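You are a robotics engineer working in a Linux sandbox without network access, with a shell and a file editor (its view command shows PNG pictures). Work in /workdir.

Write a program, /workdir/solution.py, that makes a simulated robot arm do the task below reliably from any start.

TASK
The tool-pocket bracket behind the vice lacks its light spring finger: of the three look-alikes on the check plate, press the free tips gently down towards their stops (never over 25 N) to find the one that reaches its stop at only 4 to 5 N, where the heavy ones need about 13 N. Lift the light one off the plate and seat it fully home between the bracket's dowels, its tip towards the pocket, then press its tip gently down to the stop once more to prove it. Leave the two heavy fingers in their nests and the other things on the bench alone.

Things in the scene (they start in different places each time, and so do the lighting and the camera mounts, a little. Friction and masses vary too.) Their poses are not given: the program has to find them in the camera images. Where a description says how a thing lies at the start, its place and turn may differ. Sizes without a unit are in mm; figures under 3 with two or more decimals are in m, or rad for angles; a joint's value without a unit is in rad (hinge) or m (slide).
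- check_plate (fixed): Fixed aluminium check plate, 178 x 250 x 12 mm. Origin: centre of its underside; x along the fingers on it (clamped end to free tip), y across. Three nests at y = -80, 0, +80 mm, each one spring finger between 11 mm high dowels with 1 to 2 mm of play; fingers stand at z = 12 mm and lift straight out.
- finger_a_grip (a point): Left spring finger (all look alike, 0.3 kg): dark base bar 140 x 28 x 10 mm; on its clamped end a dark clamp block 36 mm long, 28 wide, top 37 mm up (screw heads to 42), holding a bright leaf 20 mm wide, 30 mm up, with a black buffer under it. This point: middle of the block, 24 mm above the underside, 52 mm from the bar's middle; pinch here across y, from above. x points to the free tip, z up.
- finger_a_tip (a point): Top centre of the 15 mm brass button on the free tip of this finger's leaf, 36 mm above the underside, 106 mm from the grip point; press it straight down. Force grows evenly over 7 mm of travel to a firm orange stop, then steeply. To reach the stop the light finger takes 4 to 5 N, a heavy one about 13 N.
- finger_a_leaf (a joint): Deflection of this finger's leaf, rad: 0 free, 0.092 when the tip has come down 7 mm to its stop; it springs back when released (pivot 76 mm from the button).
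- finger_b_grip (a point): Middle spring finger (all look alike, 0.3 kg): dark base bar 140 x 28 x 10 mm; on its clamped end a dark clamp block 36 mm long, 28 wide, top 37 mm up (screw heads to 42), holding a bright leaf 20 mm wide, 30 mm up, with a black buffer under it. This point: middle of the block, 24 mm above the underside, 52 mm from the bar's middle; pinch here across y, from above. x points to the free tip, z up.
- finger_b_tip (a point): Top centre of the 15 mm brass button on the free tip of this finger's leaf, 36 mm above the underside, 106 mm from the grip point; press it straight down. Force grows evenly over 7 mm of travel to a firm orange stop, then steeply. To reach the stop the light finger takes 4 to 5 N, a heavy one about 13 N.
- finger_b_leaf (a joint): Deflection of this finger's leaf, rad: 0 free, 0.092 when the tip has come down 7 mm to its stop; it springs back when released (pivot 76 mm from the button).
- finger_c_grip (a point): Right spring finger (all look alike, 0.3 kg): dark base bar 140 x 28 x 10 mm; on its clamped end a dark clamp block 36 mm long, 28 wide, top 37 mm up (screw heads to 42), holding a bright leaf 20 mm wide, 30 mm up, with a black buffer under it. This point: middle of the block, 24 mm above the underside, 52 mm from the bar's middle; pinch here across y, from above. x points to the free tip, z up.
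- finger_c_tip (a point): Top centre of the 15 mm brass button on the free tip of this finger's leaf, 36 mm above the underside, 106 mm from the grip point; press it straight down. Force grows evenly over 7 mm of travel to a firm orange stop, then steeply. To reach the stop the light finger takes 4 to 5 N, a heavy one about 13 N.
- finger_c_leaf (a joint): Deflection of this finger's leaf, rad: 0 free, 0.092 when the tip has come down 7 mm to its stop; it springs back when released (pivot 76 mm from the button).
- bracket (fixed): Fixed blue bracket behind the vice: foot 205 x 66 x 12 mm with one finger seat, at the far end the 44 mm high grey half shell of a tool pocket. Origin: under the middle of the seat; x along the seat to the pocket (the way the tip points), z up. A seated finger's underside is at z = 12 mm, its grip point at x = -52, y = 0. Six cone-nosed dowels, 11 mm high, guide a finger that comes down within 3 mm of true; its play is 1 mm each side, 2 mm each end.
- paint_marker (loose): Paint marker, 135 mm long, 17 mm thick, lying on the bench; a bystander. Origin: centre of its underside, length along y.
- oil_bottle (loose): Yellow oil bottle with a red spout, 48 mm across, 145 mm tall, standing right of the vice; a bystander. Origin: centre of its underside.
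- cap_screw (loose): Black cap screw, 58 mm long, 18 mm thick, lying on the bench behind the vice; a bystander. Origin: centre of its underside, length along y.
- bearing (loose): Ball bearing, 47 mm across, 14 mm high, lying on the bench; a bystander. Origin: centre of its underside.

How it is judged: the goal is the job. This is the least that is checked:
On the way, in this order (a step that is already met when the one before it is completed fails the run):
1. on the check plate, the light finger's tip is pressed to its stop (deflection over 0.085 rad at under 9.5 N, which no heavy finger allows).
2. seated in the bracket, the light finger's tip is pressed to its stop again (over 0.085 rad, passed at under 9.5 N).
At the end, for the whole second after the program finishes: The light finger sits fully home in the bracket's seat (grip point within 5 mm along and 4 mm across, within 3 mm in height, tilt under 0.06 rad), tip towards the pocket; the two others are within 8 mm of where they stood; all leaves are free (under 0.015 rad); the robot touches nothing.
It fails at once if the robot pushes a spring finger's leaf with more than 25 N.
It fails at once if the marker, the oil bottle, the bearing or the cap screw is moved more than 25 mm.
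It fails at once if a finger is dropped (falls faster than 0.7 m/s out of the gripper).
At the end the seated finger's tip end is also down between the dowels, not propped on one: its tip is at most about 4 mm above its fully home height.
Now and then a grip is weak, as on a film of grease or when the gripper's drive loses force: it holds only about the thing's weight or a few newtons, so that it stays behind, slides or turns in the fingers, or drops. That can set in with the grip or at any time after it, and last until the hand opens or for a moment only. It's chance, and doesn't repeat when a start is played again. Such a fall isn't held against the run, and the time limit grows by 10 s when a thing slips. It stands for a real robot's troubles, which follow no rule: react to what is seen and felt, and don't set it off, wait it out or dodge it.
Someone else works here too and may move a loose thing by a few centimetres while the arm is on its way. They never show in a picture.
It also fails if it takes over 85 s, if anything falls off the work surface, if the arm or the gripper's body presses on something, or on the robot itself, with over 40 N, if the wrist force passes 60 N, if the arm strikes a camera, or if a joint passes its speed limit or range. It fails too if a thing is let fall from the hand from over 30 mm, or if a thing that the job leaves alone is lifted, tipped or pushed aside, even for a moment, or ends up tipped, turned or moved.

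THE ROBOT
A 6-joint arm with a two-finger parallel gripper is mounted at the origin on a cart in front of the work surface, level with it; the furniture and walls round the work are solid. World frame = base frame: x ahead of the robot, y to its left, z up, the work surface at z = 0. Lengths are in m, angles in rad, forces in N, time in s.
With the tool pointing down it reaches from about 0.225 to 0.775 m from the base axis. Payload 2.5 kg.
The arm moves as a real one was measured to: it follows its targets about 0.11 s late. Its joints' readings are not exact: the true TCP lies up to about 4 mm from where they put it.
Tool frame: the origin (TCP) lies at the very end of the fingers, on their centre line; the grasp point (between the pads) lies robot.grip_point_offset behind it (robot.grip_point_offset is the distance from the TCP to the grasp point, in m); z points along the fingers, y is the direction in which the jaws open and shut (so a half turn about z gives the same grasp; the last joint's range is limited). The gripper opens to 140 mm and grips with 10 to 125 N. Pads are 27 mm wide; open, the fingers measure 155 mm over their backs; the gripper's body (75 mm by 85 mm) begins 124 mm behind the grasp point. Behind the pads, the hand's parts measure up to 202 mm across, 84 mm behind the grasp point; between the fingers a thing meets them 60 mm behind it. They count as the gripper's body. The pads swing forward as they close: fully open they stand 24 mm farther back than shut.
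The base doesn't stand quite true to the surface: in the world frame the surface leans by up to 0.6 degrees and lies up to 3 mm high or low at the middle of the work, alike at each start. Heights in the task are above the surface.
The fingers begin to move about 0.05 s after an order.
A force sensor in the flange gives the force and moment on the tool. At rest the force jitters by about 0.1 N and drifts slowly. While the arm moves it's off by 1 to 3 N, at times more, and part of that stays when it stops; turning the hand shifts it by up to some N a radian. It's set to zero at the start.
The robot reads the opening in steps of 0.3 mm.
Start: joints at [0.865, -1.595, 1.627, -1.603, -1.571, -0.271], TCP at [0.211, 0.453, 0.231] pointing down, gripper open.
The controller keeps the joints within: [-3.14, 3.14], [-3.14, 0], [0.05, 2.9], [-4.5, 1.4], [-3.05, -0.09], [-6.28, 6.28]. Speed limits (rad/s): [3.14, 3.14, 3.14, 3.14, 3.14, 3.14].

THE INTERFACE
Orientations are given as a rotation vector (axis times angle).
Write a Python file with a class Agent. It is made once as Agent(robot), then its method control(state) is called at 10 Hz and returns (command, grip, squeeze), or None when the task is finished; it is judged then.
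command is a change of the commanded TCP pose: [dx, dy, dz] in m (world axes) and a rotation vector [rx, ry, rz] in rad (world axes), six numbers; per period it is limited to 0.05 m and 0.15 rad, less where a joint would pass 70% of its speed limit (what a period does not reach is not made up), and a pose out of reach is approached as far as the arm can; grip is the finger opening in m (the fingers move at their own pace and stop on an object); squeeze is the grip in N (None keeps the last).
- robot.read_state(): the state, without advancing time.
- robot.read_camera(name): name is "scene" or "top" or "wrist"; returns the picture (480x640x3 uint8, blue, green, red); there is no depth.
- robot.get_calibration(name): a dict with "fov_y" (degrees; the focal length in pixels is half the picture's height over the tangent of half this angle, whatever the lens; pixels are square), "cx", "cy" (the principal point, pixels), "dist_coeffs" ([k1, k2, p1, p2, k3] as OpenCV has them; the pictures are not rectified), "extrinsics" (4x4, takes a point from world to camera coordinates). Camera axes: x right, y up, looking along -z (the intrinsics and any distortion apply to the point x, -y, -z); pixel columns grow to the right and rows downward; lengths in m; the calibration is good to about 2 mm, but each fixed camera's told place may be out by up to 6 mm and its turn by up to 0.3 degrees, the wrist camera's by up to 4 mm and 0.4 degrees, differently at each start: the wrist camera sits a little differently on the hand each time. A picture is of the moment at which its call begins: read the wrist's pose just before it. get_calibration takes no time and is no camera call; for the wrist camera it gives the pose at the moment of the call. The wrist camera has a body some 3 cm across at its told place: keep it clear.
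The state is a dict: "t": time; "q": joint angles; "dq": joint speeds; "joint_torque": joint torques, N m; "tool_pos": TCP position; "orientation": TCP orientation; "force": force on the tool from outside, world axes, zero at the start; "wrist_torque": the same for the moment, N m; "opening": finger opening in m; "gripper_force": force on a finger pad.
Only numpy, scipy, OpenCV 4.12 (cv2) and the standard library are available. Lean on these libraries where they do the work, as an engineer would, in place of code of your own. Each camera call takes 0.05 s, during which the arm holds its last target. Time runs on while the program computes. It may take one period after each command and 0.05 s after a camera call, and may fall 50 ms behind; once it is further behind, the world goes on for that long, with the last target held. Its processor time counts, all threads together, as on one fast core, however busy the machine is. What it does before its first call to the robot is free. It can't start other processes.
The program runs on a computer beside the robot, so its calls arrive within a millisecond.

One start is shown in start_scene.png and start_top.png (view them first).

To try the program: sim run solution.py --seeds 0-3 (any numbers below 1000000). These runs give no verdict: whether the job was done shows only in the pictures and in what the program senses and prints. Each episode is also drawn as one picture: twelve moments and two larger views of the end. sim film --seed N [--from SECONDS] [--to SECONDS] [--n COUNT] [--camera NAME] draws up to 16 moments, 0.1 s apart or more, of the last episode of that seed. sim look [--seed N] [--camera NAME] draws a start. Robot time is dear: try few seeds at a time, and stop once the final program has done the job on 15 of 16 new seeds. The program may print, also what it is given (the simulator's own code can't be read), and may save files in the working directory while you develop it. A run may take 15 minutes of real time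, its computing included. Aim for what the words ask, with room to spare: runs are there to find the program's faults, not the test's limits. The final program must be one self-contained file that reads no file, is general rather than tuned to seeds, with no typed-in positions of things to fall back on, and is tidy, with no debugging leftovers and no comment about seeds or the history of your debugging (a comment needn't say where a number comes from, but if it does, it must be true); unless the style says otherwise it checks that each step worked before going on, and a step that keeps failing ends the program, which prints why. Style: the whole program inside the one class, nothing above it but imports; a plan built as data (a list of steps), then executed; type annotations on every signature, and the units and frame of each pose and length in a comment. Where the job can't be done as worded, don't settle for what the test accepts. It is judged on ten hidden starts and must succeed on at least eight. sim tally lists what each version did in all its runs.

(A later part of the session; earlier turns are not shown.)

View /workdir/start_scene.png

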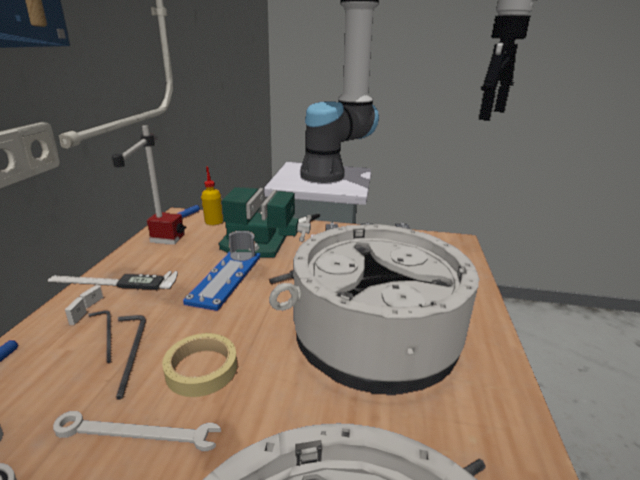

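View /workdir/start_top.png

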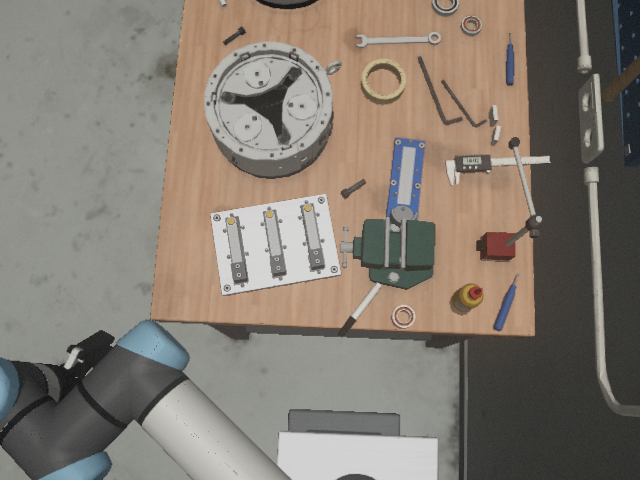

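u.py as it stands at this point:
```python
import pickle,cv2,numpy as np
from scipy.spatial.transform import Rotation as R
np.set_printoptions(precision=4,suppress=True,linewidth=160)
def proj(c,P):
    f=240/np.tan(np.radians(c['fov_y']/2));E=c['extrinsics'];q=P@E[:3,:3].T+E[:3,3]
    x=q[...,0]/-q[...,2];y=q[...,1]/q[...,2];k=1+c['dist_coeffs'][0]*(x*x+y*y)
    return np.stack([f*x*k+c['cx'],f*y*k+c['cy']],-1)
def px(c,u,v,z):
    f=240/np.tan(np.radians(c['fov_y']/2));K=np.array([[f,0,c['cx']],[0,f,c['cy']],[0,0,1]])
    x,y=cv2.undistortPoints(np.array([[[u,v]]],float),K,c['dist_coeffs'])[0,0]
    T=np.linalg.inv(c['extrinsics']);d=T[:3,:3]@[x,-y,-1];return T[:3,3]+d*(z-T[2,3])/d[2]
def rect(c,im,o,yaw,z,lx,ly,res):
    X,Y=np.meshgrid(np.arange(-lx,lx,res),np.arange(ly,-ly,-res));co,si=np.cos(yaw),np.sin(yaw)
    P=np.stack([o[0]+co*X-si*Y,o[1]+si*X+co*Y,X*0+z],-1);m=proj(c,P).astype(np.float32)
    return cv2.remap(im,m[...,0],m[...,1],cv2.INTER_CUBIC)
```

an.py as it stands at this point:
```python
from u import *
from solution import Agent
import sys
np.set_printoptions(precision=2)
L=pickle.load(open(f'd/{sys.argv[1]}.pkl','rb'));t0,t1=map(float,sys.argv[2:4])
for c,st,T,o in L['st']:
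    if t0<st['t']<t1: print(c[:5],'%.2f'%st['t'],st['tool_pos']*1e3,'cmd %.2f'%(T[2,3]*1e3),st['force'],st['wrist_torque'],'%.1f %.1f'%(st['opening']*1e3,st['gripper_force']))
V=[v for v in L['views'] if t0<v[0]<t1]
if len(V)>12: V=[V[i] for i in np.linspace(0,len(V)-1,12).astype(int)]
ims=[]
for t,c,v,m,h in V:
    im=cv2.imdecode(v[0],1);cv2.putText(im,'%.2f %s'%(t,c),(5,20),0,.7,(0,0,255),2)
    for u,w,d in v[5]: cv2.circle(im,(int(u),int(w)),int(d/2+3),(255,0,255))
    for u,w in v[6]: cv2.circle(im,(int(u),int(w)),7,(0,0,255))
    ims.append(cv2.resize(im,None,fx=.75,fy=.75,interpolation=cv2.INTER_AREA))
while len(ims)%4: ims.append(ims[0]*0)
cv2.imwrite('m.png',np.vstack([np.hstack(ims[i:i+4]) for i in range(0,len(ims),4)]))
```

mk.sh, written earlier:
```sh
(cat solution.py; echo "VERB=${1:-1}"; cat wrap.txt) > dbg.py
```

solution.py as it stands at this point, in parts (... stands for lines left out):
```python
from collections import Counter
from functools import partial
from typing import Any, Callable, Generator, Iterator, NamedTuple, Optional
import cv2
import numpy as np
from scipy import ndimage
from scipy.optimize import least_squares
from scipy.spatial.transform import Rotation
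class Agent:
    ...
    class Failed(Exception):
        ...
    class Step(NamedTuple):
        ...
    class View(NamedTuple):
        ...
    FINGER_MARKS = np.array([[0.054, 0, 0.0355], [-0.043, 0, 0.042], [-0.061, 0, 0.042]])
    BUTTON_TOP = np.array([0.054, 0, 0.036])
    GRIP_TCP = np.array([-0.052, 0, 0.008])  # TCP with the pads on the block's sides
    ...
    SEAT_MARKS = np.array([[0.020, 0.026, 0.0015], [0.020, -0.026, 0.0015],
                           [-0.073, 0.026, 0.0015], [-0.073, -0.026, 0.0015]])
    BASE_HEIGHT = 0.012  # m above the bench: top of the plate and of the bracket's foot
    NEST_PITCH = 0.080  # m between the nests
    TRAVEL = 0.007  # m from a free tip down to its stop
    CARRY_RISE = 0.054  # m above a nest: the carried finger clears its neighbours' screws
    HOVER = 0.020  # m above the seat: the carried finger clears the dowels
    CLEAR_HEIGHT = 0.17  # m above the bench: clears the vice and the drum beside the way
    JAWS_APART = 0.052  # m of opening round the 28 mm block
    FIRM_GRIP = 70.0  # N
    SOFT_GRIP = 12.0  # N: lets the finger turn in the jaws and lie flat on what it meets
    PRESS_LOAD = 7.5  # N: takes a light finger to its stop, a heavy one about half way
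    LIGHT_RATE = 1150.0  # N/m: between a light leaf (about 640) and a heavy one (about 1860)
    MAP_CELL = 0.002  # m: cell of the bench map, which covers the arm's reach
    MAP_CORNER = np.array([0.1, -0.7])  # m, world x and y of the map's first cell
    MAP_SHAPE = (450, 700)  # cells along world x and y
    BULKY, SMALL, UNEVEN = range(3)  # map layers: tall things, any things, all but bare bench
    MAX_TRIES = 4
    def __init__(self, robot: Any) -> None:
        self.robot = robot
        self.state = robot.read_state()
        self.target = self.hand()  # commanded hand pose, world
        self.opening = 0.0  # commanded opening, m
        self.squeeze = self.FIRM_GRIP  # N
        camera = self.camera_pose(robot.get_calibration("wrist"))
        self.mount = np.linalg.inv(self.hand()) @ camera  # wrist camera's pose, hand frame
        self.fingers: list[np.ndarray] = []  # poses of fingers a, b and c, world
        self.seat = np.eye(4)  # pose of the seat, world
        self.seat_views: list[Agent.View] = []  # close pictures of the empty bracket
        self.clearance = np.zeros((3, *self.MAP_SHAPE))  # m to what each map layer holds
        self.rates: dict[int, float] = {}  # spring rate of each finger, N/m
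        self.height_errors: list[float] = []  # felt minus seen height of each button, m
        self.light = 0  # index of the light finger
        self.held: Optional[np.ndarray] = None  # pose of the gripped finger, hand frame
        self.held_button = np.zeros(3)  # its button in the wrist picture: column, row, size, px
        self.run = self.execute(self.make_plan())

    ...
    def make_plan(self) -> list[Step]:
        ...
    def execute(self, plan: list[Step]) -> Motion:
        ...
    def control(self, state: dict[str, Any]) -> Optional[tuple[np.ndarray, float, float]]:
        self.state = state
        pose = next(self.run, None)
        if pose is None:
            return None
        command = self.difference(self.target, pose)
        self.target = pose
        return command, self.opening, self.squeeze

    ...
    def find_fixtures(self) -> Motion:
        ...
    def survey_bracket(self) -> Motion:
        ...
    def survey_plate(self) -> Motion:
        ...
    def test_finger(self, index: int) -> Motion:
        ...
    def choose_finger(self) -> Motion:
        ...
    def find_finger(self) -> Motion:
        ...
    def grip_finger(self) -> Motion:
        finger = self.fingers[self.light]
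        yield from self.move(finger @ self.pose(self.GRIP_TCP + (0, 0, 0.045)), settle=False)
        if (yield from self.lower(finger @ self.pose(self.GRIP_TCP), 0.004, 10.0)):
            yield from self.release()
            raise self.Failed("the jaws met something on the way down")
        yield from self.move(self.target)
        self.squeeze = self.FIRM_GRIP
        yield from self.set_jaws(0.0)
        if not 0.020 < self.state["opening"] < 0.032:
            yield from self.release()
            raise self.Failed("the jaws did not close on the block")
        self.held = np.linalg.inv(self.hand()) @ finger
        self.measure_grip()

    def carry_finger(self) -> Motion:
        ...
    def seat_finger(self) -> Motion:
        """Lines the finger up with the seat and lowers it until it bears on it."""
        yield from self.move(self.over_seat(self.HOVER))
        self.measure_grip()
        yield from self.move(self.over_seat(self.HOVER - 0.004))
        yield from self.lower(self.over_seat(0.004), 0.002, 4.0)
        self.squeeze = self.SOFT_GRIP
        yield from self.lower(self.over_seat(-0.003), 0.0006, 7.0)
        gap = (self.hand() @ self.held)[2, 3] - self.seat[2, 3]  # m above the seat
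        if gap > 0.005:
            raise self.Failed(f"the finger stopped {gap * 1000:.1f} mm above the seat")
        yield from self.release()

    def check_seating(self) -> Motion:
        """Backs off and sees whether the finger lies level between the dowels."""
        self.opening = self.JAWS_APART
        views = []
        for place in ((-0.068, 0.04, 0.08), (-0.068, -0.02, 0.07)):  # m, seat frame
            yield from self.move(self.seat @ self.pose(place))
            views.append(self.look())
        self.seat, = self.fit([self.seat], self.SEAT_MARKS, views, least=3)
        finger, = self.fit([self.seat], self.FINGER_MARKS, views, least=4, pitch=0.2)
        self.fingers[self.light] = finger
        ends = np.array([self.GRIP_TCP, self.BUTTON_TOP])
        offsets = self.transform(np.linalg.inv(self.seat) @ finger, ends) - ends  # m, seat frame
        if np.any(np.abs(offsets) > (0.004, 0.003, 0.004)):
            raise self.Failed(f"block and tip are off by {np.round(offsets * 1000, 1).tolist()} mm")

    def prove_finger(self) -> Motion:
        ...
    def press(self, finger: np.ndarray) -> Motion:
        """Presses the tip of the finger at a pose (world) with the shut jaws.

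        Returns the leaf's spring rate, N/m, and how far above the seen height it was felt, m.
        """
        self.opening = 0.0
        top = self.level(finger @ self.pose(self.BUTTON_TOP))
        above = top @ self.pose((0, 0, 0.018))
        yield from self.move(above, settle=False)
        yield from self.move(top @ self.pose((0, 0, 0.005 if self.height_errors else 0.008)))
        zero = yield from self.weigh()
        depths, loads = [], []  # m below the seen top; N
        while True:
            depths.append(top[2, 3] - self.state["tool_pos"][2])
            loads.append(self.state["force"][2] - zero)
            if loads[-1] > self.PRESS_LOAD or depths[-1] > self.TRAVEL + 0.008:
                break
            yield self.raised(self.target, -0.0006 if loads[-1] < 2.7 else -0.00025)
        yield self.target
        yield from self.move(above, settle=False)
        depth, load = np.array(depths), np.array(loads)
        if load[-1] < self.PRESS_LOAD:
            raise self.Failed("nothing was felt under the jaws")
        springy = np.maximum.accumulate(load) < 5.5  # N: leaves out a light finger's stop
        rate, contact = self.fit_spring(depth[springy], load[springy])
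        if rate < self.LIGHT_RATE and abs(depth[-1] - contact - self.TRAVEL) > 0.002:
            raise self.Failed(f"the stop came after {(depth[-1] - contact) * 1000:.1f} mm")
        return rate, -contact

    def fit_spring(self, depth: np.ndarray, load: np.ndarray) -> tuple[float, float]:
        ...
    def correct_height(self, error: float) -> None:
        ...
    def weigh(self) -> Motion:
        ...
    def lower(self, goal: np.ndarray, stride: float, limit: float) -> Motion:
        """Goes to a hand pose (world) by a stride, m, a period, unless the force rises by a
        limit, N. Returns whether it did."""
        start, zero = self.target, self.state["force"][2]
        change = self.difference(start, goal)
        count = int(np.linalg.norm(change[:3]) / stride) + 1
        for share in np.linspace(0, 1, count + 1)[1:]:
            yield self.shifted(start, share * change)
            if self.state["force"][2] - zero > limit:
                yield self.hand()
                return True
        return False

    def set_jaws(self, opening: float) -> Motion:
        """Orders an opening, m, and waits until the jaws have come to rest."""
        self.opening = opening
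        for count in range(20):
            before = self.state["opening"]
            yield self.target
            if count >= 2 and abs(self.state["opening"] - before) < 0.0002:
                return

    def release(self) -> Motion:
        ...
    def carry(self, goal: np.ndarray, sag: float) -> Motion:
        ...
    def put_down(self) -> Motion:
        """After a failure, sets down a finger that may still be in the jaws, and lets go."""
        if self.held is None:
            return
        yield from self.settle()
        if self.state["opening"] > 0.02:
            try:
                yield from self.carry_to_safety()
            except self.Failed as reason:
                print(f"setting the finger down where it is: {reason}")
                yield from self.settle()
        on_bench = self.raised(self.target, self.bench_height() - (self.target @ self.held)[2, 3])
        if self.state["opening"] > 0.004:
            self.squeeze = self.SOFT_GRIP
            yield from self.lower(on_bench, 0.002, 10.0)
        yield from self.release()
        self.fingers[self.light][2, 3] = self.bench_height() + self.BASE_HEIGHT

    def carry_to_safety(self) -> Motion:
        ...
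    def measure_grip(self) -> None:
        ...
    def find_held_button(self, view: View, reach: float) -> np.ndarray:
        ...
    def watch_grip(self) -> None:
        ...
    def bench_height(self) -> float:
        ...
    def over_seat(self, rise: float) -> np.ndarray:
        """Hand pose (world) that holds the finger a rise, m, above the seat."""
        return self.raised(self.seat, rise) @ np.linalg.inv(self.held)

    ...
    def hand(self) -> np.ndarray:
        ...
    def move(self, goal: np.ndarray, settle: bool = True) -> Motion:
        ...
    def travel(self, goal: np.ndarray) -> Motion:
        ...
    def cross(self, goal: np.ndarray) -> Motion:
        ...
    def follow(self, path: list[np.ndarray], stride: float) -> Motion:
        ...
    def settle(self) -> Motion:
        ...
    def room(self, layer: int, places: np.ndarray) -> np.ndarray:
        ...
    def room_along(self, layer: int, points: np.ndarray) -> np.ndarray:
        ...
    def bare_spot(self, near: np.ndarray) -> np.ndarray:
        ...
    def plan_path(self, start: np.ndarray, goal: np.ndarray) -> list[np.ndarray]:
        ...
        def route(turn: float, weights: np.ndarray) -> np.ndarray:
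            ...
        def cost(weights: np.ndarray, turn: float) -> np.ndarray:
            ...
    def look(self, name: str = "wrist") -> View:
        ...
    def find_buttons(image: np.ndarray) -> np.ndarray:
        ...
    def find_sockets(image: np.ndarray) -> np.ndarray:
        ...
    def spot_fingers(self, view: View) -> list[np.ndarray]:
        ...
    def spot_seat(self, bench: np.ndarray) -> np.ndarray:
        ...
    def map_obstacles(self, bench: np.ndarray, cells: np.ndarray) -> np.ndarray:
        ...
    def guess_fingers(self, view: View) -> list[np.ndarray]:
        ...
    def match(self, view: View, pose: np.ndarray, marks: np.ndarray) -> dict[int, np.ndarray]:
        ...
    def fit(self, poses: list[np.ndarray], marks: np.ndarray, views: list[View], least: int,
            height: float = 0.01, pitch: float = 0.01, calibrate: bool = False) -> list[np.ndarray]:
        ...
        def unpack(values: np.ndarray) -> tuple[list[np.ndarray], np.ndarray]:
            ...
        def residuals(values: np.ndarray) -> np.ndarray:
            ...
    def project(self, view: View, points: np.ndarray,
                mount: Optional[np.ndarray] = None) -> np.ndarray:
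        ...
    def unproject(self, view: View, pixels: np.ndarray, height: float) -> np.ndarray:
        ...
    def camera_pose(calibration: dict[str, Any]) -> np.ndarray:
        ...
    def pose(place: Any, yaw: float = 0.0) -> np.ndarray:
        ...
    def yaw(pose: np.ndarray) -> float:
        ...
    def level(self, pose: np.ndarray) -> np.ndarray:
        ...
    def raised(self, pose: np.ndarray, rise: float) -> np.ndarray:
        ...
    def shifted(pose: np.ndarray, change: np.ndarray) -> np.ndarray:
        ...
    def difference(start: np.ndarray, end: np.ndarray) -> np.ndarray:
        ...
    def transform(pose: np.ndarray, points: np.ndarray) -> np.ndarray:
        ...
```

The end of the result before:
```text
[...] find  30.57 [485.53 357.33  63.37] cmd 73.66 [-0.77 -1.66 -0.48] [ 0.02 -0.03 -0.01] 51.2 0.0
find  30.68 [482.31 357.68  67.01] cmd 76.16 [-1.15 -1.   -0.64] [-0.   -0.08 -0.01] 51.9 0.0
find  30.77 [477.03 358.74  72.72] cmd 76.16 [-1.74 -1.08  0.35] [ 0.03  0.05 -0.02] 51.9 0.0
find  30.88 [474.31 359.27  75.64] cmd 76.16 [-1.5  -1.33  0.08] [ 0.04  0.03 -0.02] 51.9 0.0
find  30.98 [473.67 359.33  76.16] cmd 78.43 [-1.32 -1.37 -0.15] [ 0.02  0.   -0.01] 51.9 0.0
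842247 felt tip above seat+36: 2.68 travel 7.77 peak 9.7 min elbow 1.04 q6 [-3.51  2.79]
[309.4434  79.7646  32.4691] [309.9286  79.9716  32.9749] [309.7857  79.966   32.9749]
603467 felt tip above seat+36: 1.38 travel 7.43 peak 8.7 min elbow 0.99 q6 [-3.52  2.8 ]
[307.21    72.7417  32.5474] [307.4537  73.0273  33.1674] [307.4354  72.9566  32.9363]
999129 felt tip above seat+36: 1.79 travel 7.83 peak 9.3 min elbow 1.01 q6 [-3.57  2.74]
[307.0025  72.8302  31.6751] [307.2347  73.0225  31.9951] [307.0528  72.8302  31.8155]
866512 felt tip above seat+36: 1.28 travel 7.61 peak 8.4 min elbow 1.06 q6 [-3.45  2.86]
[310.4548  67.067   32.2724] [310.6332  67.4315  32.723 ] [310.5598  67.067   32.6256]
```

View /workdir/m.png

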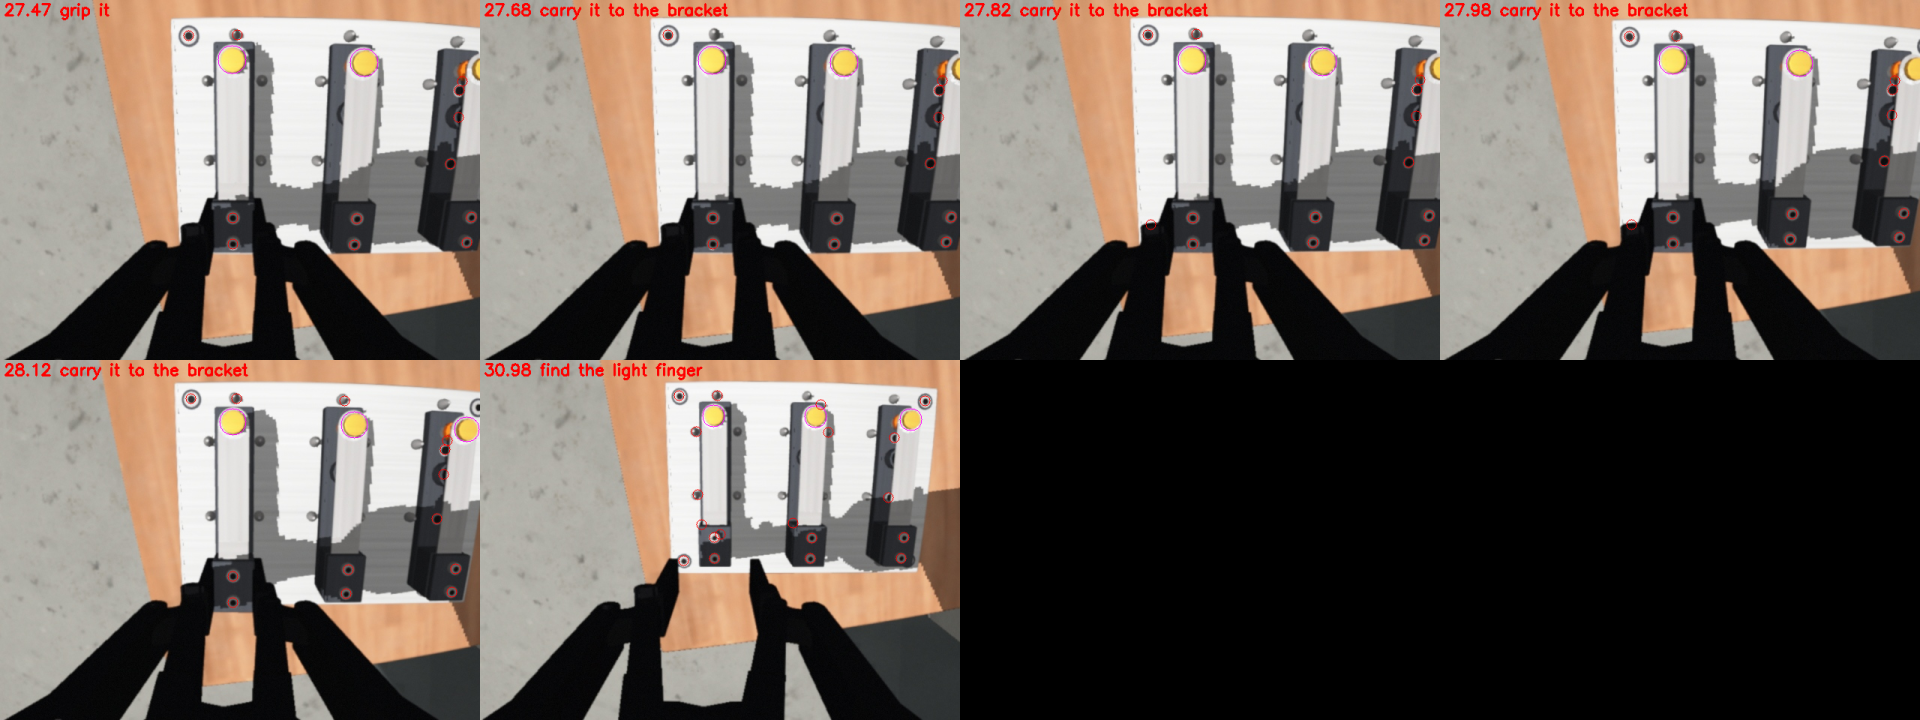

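```bash
cd /workdir; sh mk.sh 0; cat >> dbg.py <<'E'
_B2=Agent
class Agent(_B2):
    def over_seat(s,rise):
        return s.raised(s.seat@s.pose((-0.0015,0,0)),rise)@np.linalg.inv(s.held)
    def prove_finger(s):
        r,e=yield from s.press(s.fingers[s.light]); print('felt tip over seat',(s.transform(np.linalg.inv(s.seat)@s.fingers[s.light],s.BUTTON_TOP)[2]+e-.036)*1e3)
        yield from s.find_finger(); yield from s.grip_finger()
        yield from s.move(s.raised(s.target,.006))
        h=s.held; s.held=None
        for o,q in ((0,12),(.01,12),(.02,12),(.024,12),(.0255,12),(.026,12),(.0265,12),(.027,12),(.0275,12),(0,12),(0,30),(0,12)):
            s.opening,s.squeeze=o,q; out=[]
            for i in range(5):
                yield s.target; out.append('%.1f/%.1f'%(s.state['opening']*1e3,s.state['gripper_force']))
            print(o,q,out,s.state['force'],s.state['wrist_torque'])
        s.held=h
        yield from s.release()
E
sim run dbg.py --seeds 2
```

```text
seed 2: ran (64.46 s, 0.41 s of it while the program computed)
  peaks (forces smoothed over 0.04 s; joint_speed as a share of its limit): {'wrist_N': 9.54, 'joint_speed': 0.61}
  printed:
    tag 842247
    finger a: 4.9 N to its stop
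    finger b: 10.5 N to its stop
    finger c: 11.6 N to its stop
    43.0 s: 'prove it' failed: the stop came after 9.4 mm
    felt tip over seat 0.9988548200902253
    0 12 ['25.4/70.7', '25.4/70.7', '25.4/70.7', '25.4/70.7', '25.4/70.7'] [-1.7   1.55 -4.49] [ 0.01 -0.23  0.03]
    0.01 12 ['25.4/70.7', '25.4/70.7', '25.4/70.7', '25.4/70.7', '25.4/70.7'] [-1.77  1.34 -4.31] [ 0.01 -0.24  0.03]
    0.02 12 ['25.4/70.7', '25.4/70.7', '25.4/70.7', '25.4/70.7', '25.4/70.7'] [-1.59  1.47 -4.55] [ 0.02 -0.24  0.03]
    0.024 12 ['25.4/70.7', '25.4/70.7', '25.4/70.7', '25.4/70.7', '25.4/70.7'] [-1.74  1.66 -4.19] [ 0.01 -0.24  0.03]
    0.0255 12 ['26.1/53.5', '26.1/53.0', '26.1/53.0', '26.1/53.0', '26.1/53.0'] [-2.08  1.35 -4.42] [ 0.01 -0.23  0.03]
    0.026 12 ['26.4/42.7', '26.4/42.5', '26.4/42.5', '26.4/42.5', '26.4/42.5'] [-1.79  1.52 -4.62] [ 0.01 -0.23  0.03]
    0.0265 12 ['26.8/32.1', '26.8/31.8', '26.8/31.8', '26.8/31.8', '26.8/31.8'] [-1.7   1.43 -4.64] [-0.   -0.24  0.03]
    0.027 12 ['27.1/21.4', '27.1/21.1', '27.1/21.1', '27.1/21.1', '27.1/21.1'] [-1.71  1.23 -4.18] [ 0.01 -0.23  0.04]
    0.0275 12 ['27.5/10.7', '27.5/10.5', '27.5/10.5', '27.5/10.5', '27.5/10.5'] [-1.56  1.66 -3.75] [ 0.01 -0.15  0.02]
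    0 12 ['27.5/12.6', '27.5/12.6', '27.5/12.6', '27.5/12.6', '27.5/12.6'] [-1.87  1.48 -3.88] [ 0.01 -0.14  0.02]
    0 30 ['26.4/38.6', '26.4/38.6', '26.4/38.6', '26.4/38.6', '26.4/38.6'] [-1.43  1.63 -3.39] [ 0.01 -0.06  0.02]
    0 12 ['26.4/38.6', '26.4/38.6', '26.4/38.6', '26.4/38.6', '26.4/38.6'] [-1.66  1.38 -3.49] [ 0.02 -0.07  0.01]
    Done at 63.0 s: finger a is seated and proved
    herr [ 1.8 -0.8 -0.4] seat [686.58 -73.04   7.52] fin-seat [-2.15 -0.52  0.85  0.04 -7.17 -1.03]
seed 2 drawn, picture: /workdir/pics/film_10_2.png
1 run
```

```bash
cd /workdir; python3 - <<'E'
from u import *
np.set_printoptions(precision=2)
for tag in ('842247','603467','999129','866512'):
    L=pickle.load(open(f'd/{tag}.pkl','rb'))
    S=[s for c,s,T,o in L['st'] if c=='seat it'];z=np.array([s['tool_pos'][2] for s in S]);k=z.argmin();r=S[k-12];print(tag)
    for s in S[k-7:k+1]:
        Rm=R.from_rotvec(s['orientation']).as_matrix()*(1,-1,-1);f=Rm.T@(s['force']-r['force']);m=Rm.T@(s['wrist_torque']-r['wrist_torque'])
        print('  %.2f'%(s['tool_pos'][2]*1e3),f,m,'lever %.0f'%(-m[1]/f[2]*1e3) if f[2]>1.5 else '')
    if tag in('842247','999129'):
        v=[v for v in L['views'] if v[1]=='survey the bracket'][0][2];cv2.imwrite(f'm{tag}.png',cv2.resize(cv2.imdecode(v[0],1)[0:130,170:320],None,fx=6,fy=6,interpolation=cv2.INTER_CUBIC))
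cv2.imwrite('m.png',np.hstack([cv2.imread('m842247.png'),cv2.imread('m999129.png')]))
E
```

View /workdir/m.png

```text
842247
  16.33 [-0.13 -0.96  0.14] [-0.15  0.17  0.  ] 
  15.74 [ 0.28 -0.73  0.33] [-0.15  0.17 -0.  ] 
  15.16 [ 0.17 -0.76  0.1 ] [-0.15  0.18  0.  ] 
  14.58 [ 0.48 -0.66  0.22] [-0.14  0.18  0.01] 
  13.99 [ 0.51 -0.43  0.3 ] [-0.15  0.17  0.01] 
  13.46 [ 0.01 -0.48 -0.77] [-0.01  0.16  0.01] 
  13.30 [-0.11 -0.18 -0.89] [-0.02  0.17  0.01] 
  13.29 [-0.07 -0.15 -0.59] [-0.01  0.16  0.  ] 
603467
  20.77 [-0.96 -0.48 -0.11] [-0.01  0.01  0.  ] 
  19.99 [-0.61 -0.3  -0.36] [-0.    0.01 -0.  ] 
  19.40 [-0.79 -0.28 -0.36] [ 0.    0.01 -0.  ] 
  18.81 [-0.95 -0.36  0.2 ] [-0.01  0.    0.  ] 
  18.28 [-1.14 -0.47  1.17] [-0.03 -0.05 -0.  ] 
  17.85 [-0.63 -0.67  2.06] [-0.08 -0.2  -0.03] lever 99
  17.46 [-0.9 -0.4  4.4] [-0.11 -0.34 -0.03] lever 77
  17.10 [ 0.36 -1.14  7.94] [-0.26 -0.89 -0.04] lever 112
999129
  21.74 [-1.12  0.47 -0.52] [-0.01  0.04 -0.01] 
  20.22 [-0.62 -0.57 -0.81] [-0.01  0.04 -0.  ] 
  19.44 [-0.94  0.21 -0.25] [ 0.    0.03 -0.02] 
  18.93 [-1.43  0.11  1.46] [-0.06 -0.09 -0.03] 
  18.53 [-1.55  0.03  3.52] [-0.1  -0.22 -0.05] lever 63
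  18.12 [-1.91 -0.04  4.85] [-0.15 -0.37 -0.07] lever 75
  17.71 [-1.67 -0.22  6.61] [-0.19 -0.51 -0.08] lever 76
  17.52 [-1.69 -0.19  7.26] [-0.18 -0.59 -0.06] lever 81
866512
  25.03 [ 0.6   0.54 -0.08] [ 0.   -0.04 -0.02] 
  23.31 [0.32 0.66 0.06] [ 0.02 -0.04 -0.02] 
  21.60 [0.25 0.56 0.49] [ 0.02 -0.01 -0.01] 
  20.09 [-0.62 -0.14  1.06] [-0.   -0.05  0.02] 
  19.51 [-0.69 -0.48  4.36] [-0.08 -0.3  -0.02] lever 68
  19.11 [-0.59 -0.4   6.2 ] [-0.11 -0.47 -0.03] lever 76
  18.70 [-0.85 -0.85  7.58] [-0.13 -0.6  -0.02] lever 79
  18.50 [-1.26 -0.82  8.53] [-0.13 -0.68 -0.04] lever 79
```

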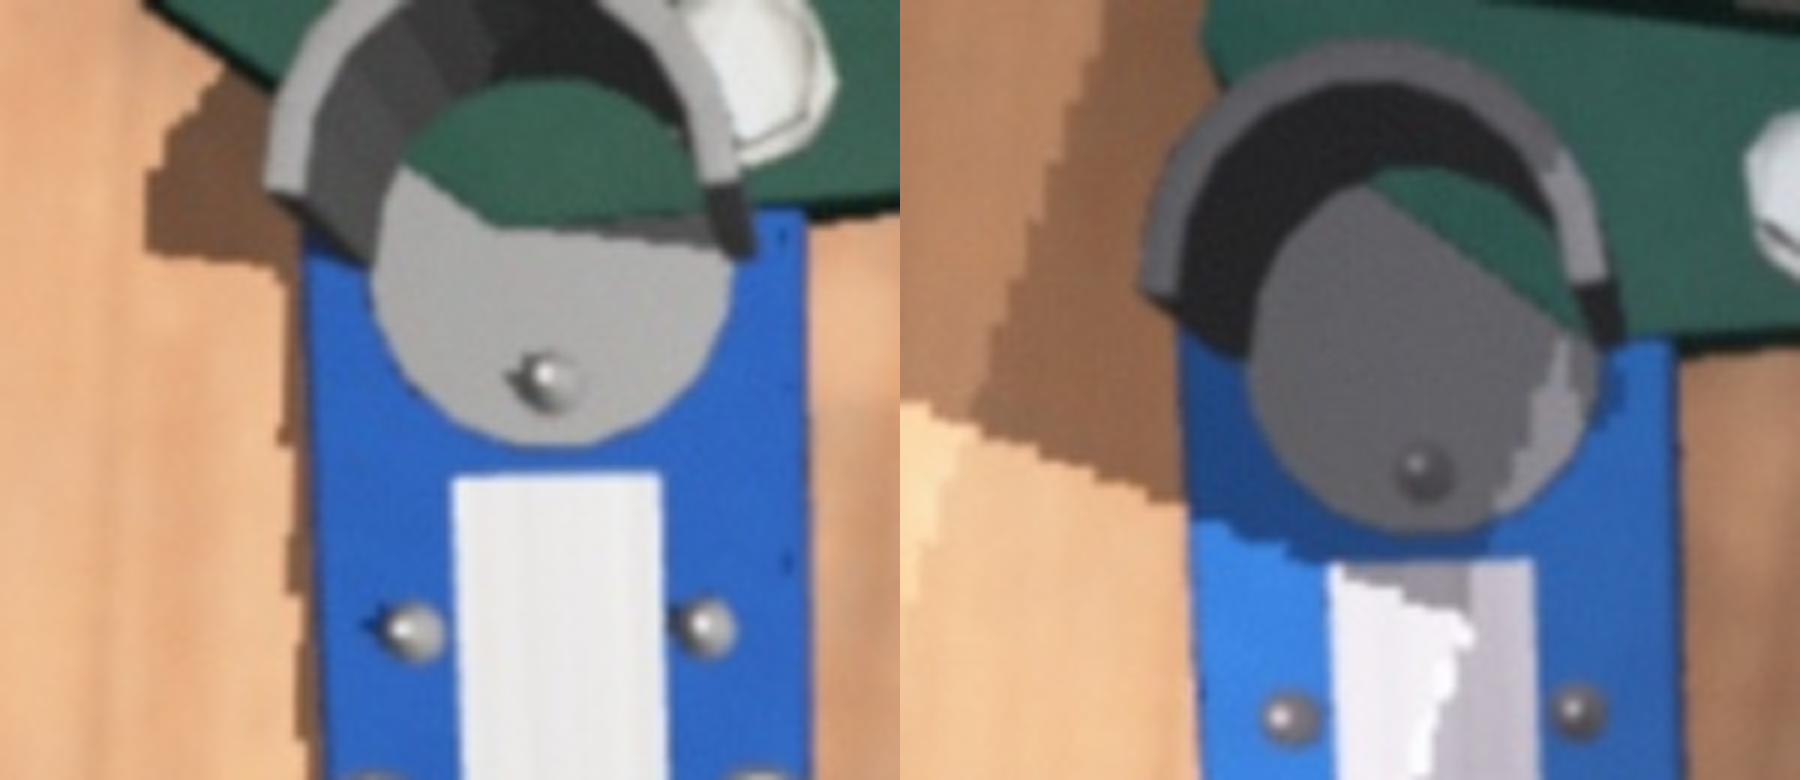

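```bash
cd /workdir; python3 an.py 842247 32.5 36.8
```

```text
seat  32.55 [739.16 -67.4   50.45] cmd 36.25 [-2.05  1.79 -2.25] [ 0.01 -0.23  0.03] 25.4 70.3
seat  32.70 [739.38 -67.28  39.66] cmd 36.25 [-1.63  1.81 -4.04] [ 0.01 -0.22  0.02] 25.4 70.3
seat  32.85 [739.56 -67.26  35.89] cmd 36.25 [-1.22  1.99 -4.22] [ 0.02 -0.23  0.02] 25.4 70.3
seat  32.95 [739.67 -67.29  35.74] cmd 32.30 [-1.31  1.62 -3.63] [ 0.02 -0.22  0.02] 25.4 70.3
seat  33.10 [739.84 -67.31  35.08] cmd 32.30 [-2.    1.76 -3.64] [ 0.01 -0.22  0.02] 25.4 70.3
seat  33.25 [739.67 -67.23  31.97] cmd 32.30 [-1.63  0.57 -4.37] [ 0.03 -0.22  0.02] 25.4 70.3
seat  33.35 [739.74 -67.25  31.79] cmd 30.30 [-1.47  0.9  -3.82] [ 0.03 -0.23  0.03] 25.4 70.3
seat  33.45 [739.82 -67.28  31.46] cmd 28.30 [-1.38  1.02 -3.6 ] [ 0.03 -0.22  0.03] 25.4 70.3
seat  33.55 [739.79 -67.26  29.81] cmd 26.30 [-1.94  1.73 -3.48] [ 0.02 -0.23  0.03] 25.4 70.3
seat  33.65 [739.77 -67.26  27.83] cmd 24.30 [-1.43  1.22 -3.56] [ 0.03 -0.23  0.02] 25.4 70.3
seat  33.75 [739.76 -67.26  25.83] cmd 22.30 [-1.    1.07 -3.83] [ 0.03 -0.23  0.02] 25.4 70.3
seat  33.85 [739.76 -67.26  23.83] cmd 20.30 [-1.88  1.43 -3.89] [ 0.02 -0.22  0.03] 25.4 70.3
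seat  33.95 [739.76 -67.26  21.82] cmd 19.72 [-1.06  0.3  -4.  ] [ 0.03 -0.22  0.01] 25.4 70.3
seat  34.05 [739.72 -67.25  20.07] cmd 19.13 [-0.65  1.33 -4.28] [ 0.02 -0.21  0.01] 25.4 70.3
seat  34.15 [739.8  -67.27  19.36] cmd 18.55 [-0.8   1.51 -1.85] [ 0.08  0.02 -0.01] 25.4 70.3
seat  34.25 [739.89 -67.27  18.9 ] cmd 17.97 [-1.06  1.01  0.46] [-0.03  0.16  0.01] 27.8 9.3
seat  34.35 [740.04 -67.28  18.6 ] cmd 17.38 [-1.13  1.96  1.01] [0.15 0.04 0.  ] 27.8 8.5
seat  34.45 [740.07 -67.28  18.07] cmd 16.80 [-0.67  1.92  0.54] [0.16 0.01 0.02] 27.8 8.4
seat  34.55 [740.07 -67.27  17.49] cmd 16.22 [-1.    2.13  0.6 ] [0.16 0.01 0.  ] 27.8 8.4
seat  34.65 [740.07 -67.28  16.9 ] cmd 15.63 [-1.09  1.91  0.45] [0.14 0.   0.02] 27.8 8.4
seat  34.75 [740.07 -67.29  16.33] cmd 15.05 [-1.05  1.98  0.6 ] [0.14 0.   0.01] 27.8 8.4
seat  34.85 [740.07 -67.28  15.74] cmd 14.47 [-1.42  1.7   0.79] [0.14 0.   0.01] 27.8 8.4
seat  34.95 [740.07 -67.29  15.16] cmd 13.88 [-1.32  1.75  0.56] [ 0.14 -0.01  0.01] 27.8 8.4
seat  35.05 [740.07 -67.29  14.58] cmd 13.30 [-1.62  1.61  0.68] [ 0.13 -0.01  0.01] 27.8 8.4
seat  35.15 [740.07 -67.29  13.99] cmd 13.30 [-1.62  1.38  0.75] [0.14 0.01 0.02] 27.8 8.4
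seat  35.25 [740.01 -67.32  13.46] cmd 13.30 [-1.13  1.48 -0.31] [ 0.   -0.    0.01] 37.6 0.0
seat  35.35 [740.   -67.34  13.3 ] cmd 13.30 [-0.98  1.2  -0.43] [ 0.01 -0.01  0.02] 44.1 0.0
seat  35.45 [740.01 -67.34  13.29] cmd 16.76 [-1.01  1.17 -0.13] [0.   0.   0.01] 44.1 0.0
seat  35.55 [739.9  -67.32  13.89] cmd 27.15 [-1.31  1.38 -0.87] [-0.   -0.    0.02] 44.1 0.0
seat  35.65 [739.77 -67.28  17.91] cmd 44.45 [-0.59  2.31 -0.83] [-0.   -0.    0.01] 44.1 0.0
seat  35.75 [739.76 -67.29  28.22] cmd 54.84 [-0.55  1.84 -1.4 ] [-0.01  0.01  0.01] 44.1 0.0
seat  35.85 [740.16 -67.39  43.06] cmd 58.30 [-0.56  1.17  0.73] [-0.01 -0.01  0.02] 44.1 0.0
check 35.95 [740.33 -67.42  53.46] cmd 60.58 [-1.06  0.87 -0.39] [-0.   -0.01  0.02] 44.1 0.0
check 36.05 [740.47 -67.97  58.03] cmd 67.41 [-2.08  2.17 -0.13] [0.06 0.01 0.02] 51.2 0.0
check 36.15 [742.03 -71.32  61.41] cmd 78.81 [-2.36  3.44 -1.27] [0.09 0.03 0.03] 51.9 0.0
check 36.25 [746.38 -80.07  68.27] cmd 85.64 [-1.45  3.51 -0.9 ] [0.11 0.04 0.03] 51.9 0.0
check 36.35 [752.61 -92.62  77.97] cmd 87.92 [-2.01  0.69  0.59] [-0.08 -0.05  0.03] 51.9 0.0
check 36.45 [ 756.79 -101.42   84.66] cmd 87.92 [-1.31  0.07  0.26] [-0.1  -0.05  0.02] 51.9 0.0
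check 36.55 [ 758.43 -104.99   87.35] cmd 87.92 [-0.74  1.05  0.11] [-0.07 -0.04  0.02] 51.9 0.0
check 36.65 [ 758.7  -105.57   87.83] cmd 87.92 [-1.41  0.95 -0.51] [-0.01 -0.01  0.02] 51.9 0.0
check 36.75 [ 758.74 -105.6    87.9 ] cmd 87.15 [-0.98  1.08 -0.33] [-0.    0.    0.02] 51.9 0.0
```

```bash
cd /workdir; python3 - <<'E'
from u import *
for tag in ('842247','603467','999129','866512'):
    L=pickle.load(open(f'd/{tag}.pkl','rb'))
    for n in ('prove it','test finger a','test finger b','test finger c'):
        S=[s for c,s,T,o in L['st'] if c==n and s['t']<48];z=np.array([s['tool_pos'][2] for s in S]);print(n[-4:],'%.2f'%(z.min()*1e3),end='; ')
    print([round(min(s['tool_pos'][2] for c,s,T,o in L['st'] if c==n and s['t']<40)*1e3,1) for n in('grip it','seat it')])
E
```

```text
e it 36.75; er a 32.88; er b 36.13; er c 37.35; [np.float64(12.0), np.float64(13.3)]
e it 38.52; er a 34.83; er b 36.56; er c 34.41; [np.float64(14.3), np.float64(17.1)]
e it 38.51; er a 36.44; er b 34.34; er c 38.34; [np.float64(13.6), np.float64(17.5)]
e it 38.59; er a 35.77; er b 36.82; er c 34.80; [np.float64(13.4), np.float64(18.5)]
```

```bash
cd /workdir; python3 - <<'E'
exec(open('ed.py').read())
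block("    FIRM_GRIP = ","    PRESS_LOAD",'''    JAWS_EASED = 0.0274  # m of opening: a grip of about 12 N, in which the finger can turn
    SQUEEZE = 70.0  # N
''')
rep('''        self.squeeze = self.FIRM_GRIP  # N
''','')
rep('''        self.squeeze = self.FIRM_GRIP
''','')
rep("self.opening, self.squeeze","self.opening, self.SQUEEZE")
rep('''        yield from self.lower(self.over_seat(0.004), 0.002, 4.0)
        self.squeeze = self.SOFT_GRIP
        yield from self.lower(self.over_seat(-0.003), 0.0006, 7.0)
''','''        yield from self.lay_flat(self.over_seat(-0.003), 0.0012)
''')
rep('''            self.squeeze = self.SOFT_GRIP
            yield from self.lower(on_bench, 0.002, 10.0)
''','''            yield from self.lay_flat(on_bench, 0.002)
''')
rep('''        if (yield from self.lower(finger @ self.pose(self.GRIP_TCP), 0.004, 10.0)):''','''        limit = self.state["force"][2] + 10.0  # N
        if (yield from self.lower(finger @ self.pose(self.GRIP_TCP), 0.004, limit)):''')
block('        """Goes to a hand pose (world) by a stride','        change = self.difference(start, goal)','''        """Goes to a hand pose (world) by a stride, m, a period, unless the upward force passes
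        a limit, N. Returns whether it did."""
        start = self.target
''')
rep('''[2] - zero > limit:''','''[2] > limit:''')
rep('''    def set_jaws(''','''    def lay_flat(self, goal: np.ndarray, stride: float) -> Motion:
        """Lowers the finger until it touches, then on, in an eased grip, until it lies flat.

        The hand goes no farther than a goal pose (world), by a stride, m, a period.
        """
        zero = self.state["force"][2]
        if (yield from self.lower(goal, stride, zero + 4.5)):
            yield from self.set_jaws(self.JAWS_EASED)
            yield from self.lower(goal, 0.75 * stride, zero + 10.0)

    def set_jaws(''')
rep('''        if rate < self.LIGHT_RATE and abs(depth[-1] - contact - self.TRAVEL) > 0.002:''','''        if rate < self.LIGHT_RATE and depth[-1] - contact < self.TRAVEL - 0.0015:''')
rep('''f"the stop came after {''','''f"the tip went down only {''')
rep("((-0.068, 0.04, 0.08), (-0.068, -0.02, 0.07))","((-0.068, 0.05, 0.08), (-0.068, -0.035, 0.075))")
rep("(0.004, 0.003, 0.004)","(0.004, 0.003, 0.0045)")
save()
E
sh mk.sh 0; cat >> dbg.py <<'E'
_B2=Agent
class Agent(_B2):
    off=0.001
    def over_seat(s,rise):
        return s.raised(s.seat@s.pose((s.off,0,0)),rise)@np.linalg.inv(s.held)
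    def prove_finger(s):
        for o in (-0.002,None):
            n=len(s.L['st']); r,e=yield from s.press(s.fingers[s.light])
            print('off',s.off,'fin-seat',s.difference(np.eye(4),np.linalg.inv(s.seat)@s.fingers[s.light])*1e3,'zmin',min(x[1]['tool_pos'][2] for x in s.L['st'][n:])*1e3,'peak',max(x[1]['force'][2] for x in s.L['st'][n:]))
            if o:
                s.off=o
                for f in (s.find_finger,s.grip_finger,s.carry_finger,s.seat_finger,s.check_seating): yield from f()
E
sim run dbg.py --seeds 5
```

```text
seed 5: ran (63.81 s, 0.31 s of it while the program computed)
  peaks (forces smoothed over 0.04 s; joint_speed as a share of its limit): {'wrist_N': 9.54, 'joint_speed': 0.6}
  printed:
    tag 866512
    finger a: 12.1 N to its stop
    finger b: 12.8 N to its stop
    finger c: 5.3 N to its stop
    off 0.001 fin-seat [ 1.22 -0.01  0.82  0.   -6.24 -0.06] zmin 38.56368046678771 peak 8.695025032463171
    off -0.002 fin-seat [-2.38  0.01 -0.24  0.01  7.85 -0.55] zmin 36.812533527449496 peak 9.827749053927862
    Done at 62.4 s: finger c is seated and proved
    herr [1.79 0.   0.7 ] seat [684.45 -85.61   8.3 ] fin-seat [-2.6   0.1  -0.15  0.05  5.97  0.12]
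seed 5 drawn, picture: /workdir/pics/film_11_5.png
1 run
```

```bash
cd /workdir; python3 - <<'E'
exec(open('ed.py').read())
rep('''    HOVER = ''','''    SET_BACK = 0.002  # m along the seat's play: keeps the bar's end off the pocket's raised floor
    HOVER = ''')
rep('''        return self.raised(self.seat, rise) @ np''','''        return self.seat @ self.pose((-self.SET_BACK, 0, rise)) @ np''')
save()
E
cat > inj.txt <<'E'
_B2=Agent
class Agent(_B2):
    def make_plan(s):
        return [p for p in super().make_plan() if not (p.name.startswith('test') and p.name[-1]!=s.known()) ]
    def known(s):
        t='%06d'%int(abs(s.robot.get_calibration('top')['extrinsics'][0,3]*1e7)%1e6); s.todo=list(CASES[t][1:]); s.k=0; s.act=None; return CASES[t][0]
    def control(s,st):
        r=super().control(st)
        if r is None: return r
        c,o,q=r
        if s.cur.startswith('carry') and s.held is not None: s.k+=1
        else: s.k=0
        if s.act is None and s.todo and s.k==s.todo[0][0]: s.act=list(s.todo.pop(0)); print('INJECT %.2f'%st['t'],s.act,st['tool_pos']*1e3)
        if s.act:
            s.act[2]-=1
            if s.act[2]<0 or o>0.03: s.act=None
            else: o=s.act[1]
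        return c,o,q
E
sh mk.sh 1; cat inj.txt >> dbg.py; cat >> dbg.py <<'E'
CASES={'842247':('a',(13,.0279,1)),'999129':('b',(19,.0277,999)),'603467':('c',(22,.030,2)),'866512':('c',(30,.0277,999))}
E
sim run dbg.py --seeds 2-5 | grep -v "fit [34]\|path cpu"
```

```text
seed 2: ran (50.68 s, 0.38 s of it while the program computed)
  peaks (forces smoothed over 0.04 s; joint_speed as a share of its limit): {'wrist_N': 38.21, 'joint_speed': 0.61}
  printed:
    tag 842247
    >> 0.0 find the plate and the bracket
    >> 0.1 survey the bracket
    >> 3.8 survey the plate
    >> 8.9 test finger a
    finger a: 4.8 N to its stop
    >> 14.7 choose the light finger
    >> 14.8 find the light finger
    >> 17.2 grip it
    >> 19.2 carry it to the bracket
    INJECT 21.02 [13, 0.0279, 1] [489.83 330.85  68.72]
    21.3 s: 'carry it to the bracket' failed: the finger has slipped: its tip has sunk
    >> 30.8 find the light finger
    >> 32.8 grip it
    >> 34.8 carry it to the bracket
    35.7 s: 'carry it to the bracket' failed: the hand has run into something
    >> 38.2 find the light finger
    >> 40.2 grip it
    >> 42.2 carry it to the bracket
    42.6 s: 'carry it to the bracket' failed: the hand has run into something
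    >> 43.7 find the light finger
    >> 45.7 grip it
    >> 47.8 carry it to the bracket
    48.2 s: 'carry it to the bracket' failed: the hand has run into something
    Giving up: 'carry it to the bracket' keeps failing: the hand has run into something
    herr [1.7] seat [686.67 -73.34   8.43] fin-seat [  81.09 -190.09   -1.58   10.67   -2.17 2885.99]
seed 3: stopped at 26.67 s: the arm or the gripper's body pressed on something with over 40 N (gripper body on steel_chuck_front_c12) (26.67 s, 0.25 s of it while the program computed)
  peaks (forces smoothed over 0.04 s; joint_speed as a share of its limit): {'wrist_N': 44.71, 'joint_speed': 0.59}
  printed:
    tag 603467
    >> 0.0 find the plate and the bracket
    >> 0.1 survey the bracket
    >> 3.9 survey the plate
    >> 8.8 test finger c
    finger c: 5.2 N to its stop
    >> 14.6 choose the light finger
    >> 14.7 find the light finger
    >> 17.1 grip it
    >> 19.2 carry it to the bracket
    INJECT 22.35 [22, 0.03, 2] [626.48 132.82  67.63]
    22.6 s: 'carry it to the bracket' failed: the finger has slipped: its tip is out of place
    >> 23.9 find the light finger
    >> 26.4 grip it
seed 4: ran (47.69 s, 0.19 s of it while the program computed)
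  peaks (forces smoothed over 0.04 s; joint_speed as a share of its limit): {'wrist_N': 51.32, 'joint_speed': 0.62}
  printed:
    tag 999129
    >> 0.0 find the plate and the bracket
    >> 0.1 survey the bracket
    >> 3.7 survey the plate
    >> 9.0 test finger b
    finger b: 5.1 N to its stop
    >> 13.7 choose the light finger
    >> 13.8 find the light finger
    >> 16.2 grip it
    >> 18.2 carry it to the bracket
    INJECT 20.94 [19, 0.0277, 999] [598.35 105.73  67.12]
    21.2 s: 'carry it to the bracket' failed: the finger has slipped: its tip is out of place
    setting the finger down where it is: the finger has slipped: its tip has sunk
    >> 28.6 find the light finger
    >> 30.6 grip it
    33.0 s: 'grip it' failed: the jaws met something on the way down
    >> 33.0 find the light finger
    >> 35.0 grip it
    37.5 s: 'grip it' failed: the jaws met something on the way down
    >> 37.5 find the light finger
    >> 39.5 grip it
    41.9 s: 'grip it' failed: the jaws met something on the way down
    >> 41.9 find the light finger
    >> 43.9 grip it
    46.4 s: 'grip it' failed: the jaws met something on the way down
    Giving up: 'grip it' keeps failing: the jaws met something on the way down
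    herr [3.6] seat [686.96 -98.57   8.51] fin-seat [  13.95 -112.35  -13.12    6.74    7.43 1370.56]
seed 5: ran (63.48 s, 0.42 s of it while the program computed)
  peaks (forces smoothed over 0.04 s; joint_speed as a share of its limit): {'wrist_N': 14.12, 'joint_speed': 0.6}
  printed:
    tag 866512
    >> 0.0 find the plate and the bracket
    >> 0.1 survey the bracket
    >> 3.8 survey the plate
    >> 8.8 test finger c
    finger c: 5.3 N to its stop
    >> 14.1 choose the light finger
    >> 14.2 find the light finger
    >> 16.6 grip it
    >> 18.6 carry it to the bracket
    INJECT 22.96 [30, 0.0277, 999] [752.94 -23.53  67.07]
    23.3 s: 'carry it to the bracket' failed: the finger has slipped: its tip is out of place
    setting the finger down where it is: the finger has slipped: its tip has sunk
    >> 29.5 find the light finger
    36.3 s: 'find the light finger' failed: the finger is not to be seen standing on its base
    >> 36.3 find the light finger
    44.9 s: 'find the light finger' failed: the finger is not to be seen standing on its base
    >> 44.9 find the light finger
    53.5 s: 'find the light finger' failed: the finger is not to be seen standing on its base
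    >> 53.5 find the light finger
    62.1 s: 'find the light finger' failed: the finger is not to be seen standing on its base
    Giving up: 'find the light finger' keeps failing: the finger is not to be seen standing on its base
    herr [2.] seat [684.44 -85.68   8.35] fin-seat [-12.03  -9.9   -2.79  -0.28   5.83 156.68]
seed 2 drawn, picture: /workdir/pics/film_15_2.png
seed 3 drawn, picture: /workdir/pics/film_15_3.png
seed 4 drawn, picture: /workdir/pics/film_15_4.png
seed 5 drawn, picture: /workdir/pics/film_15_5.png
4 run
```

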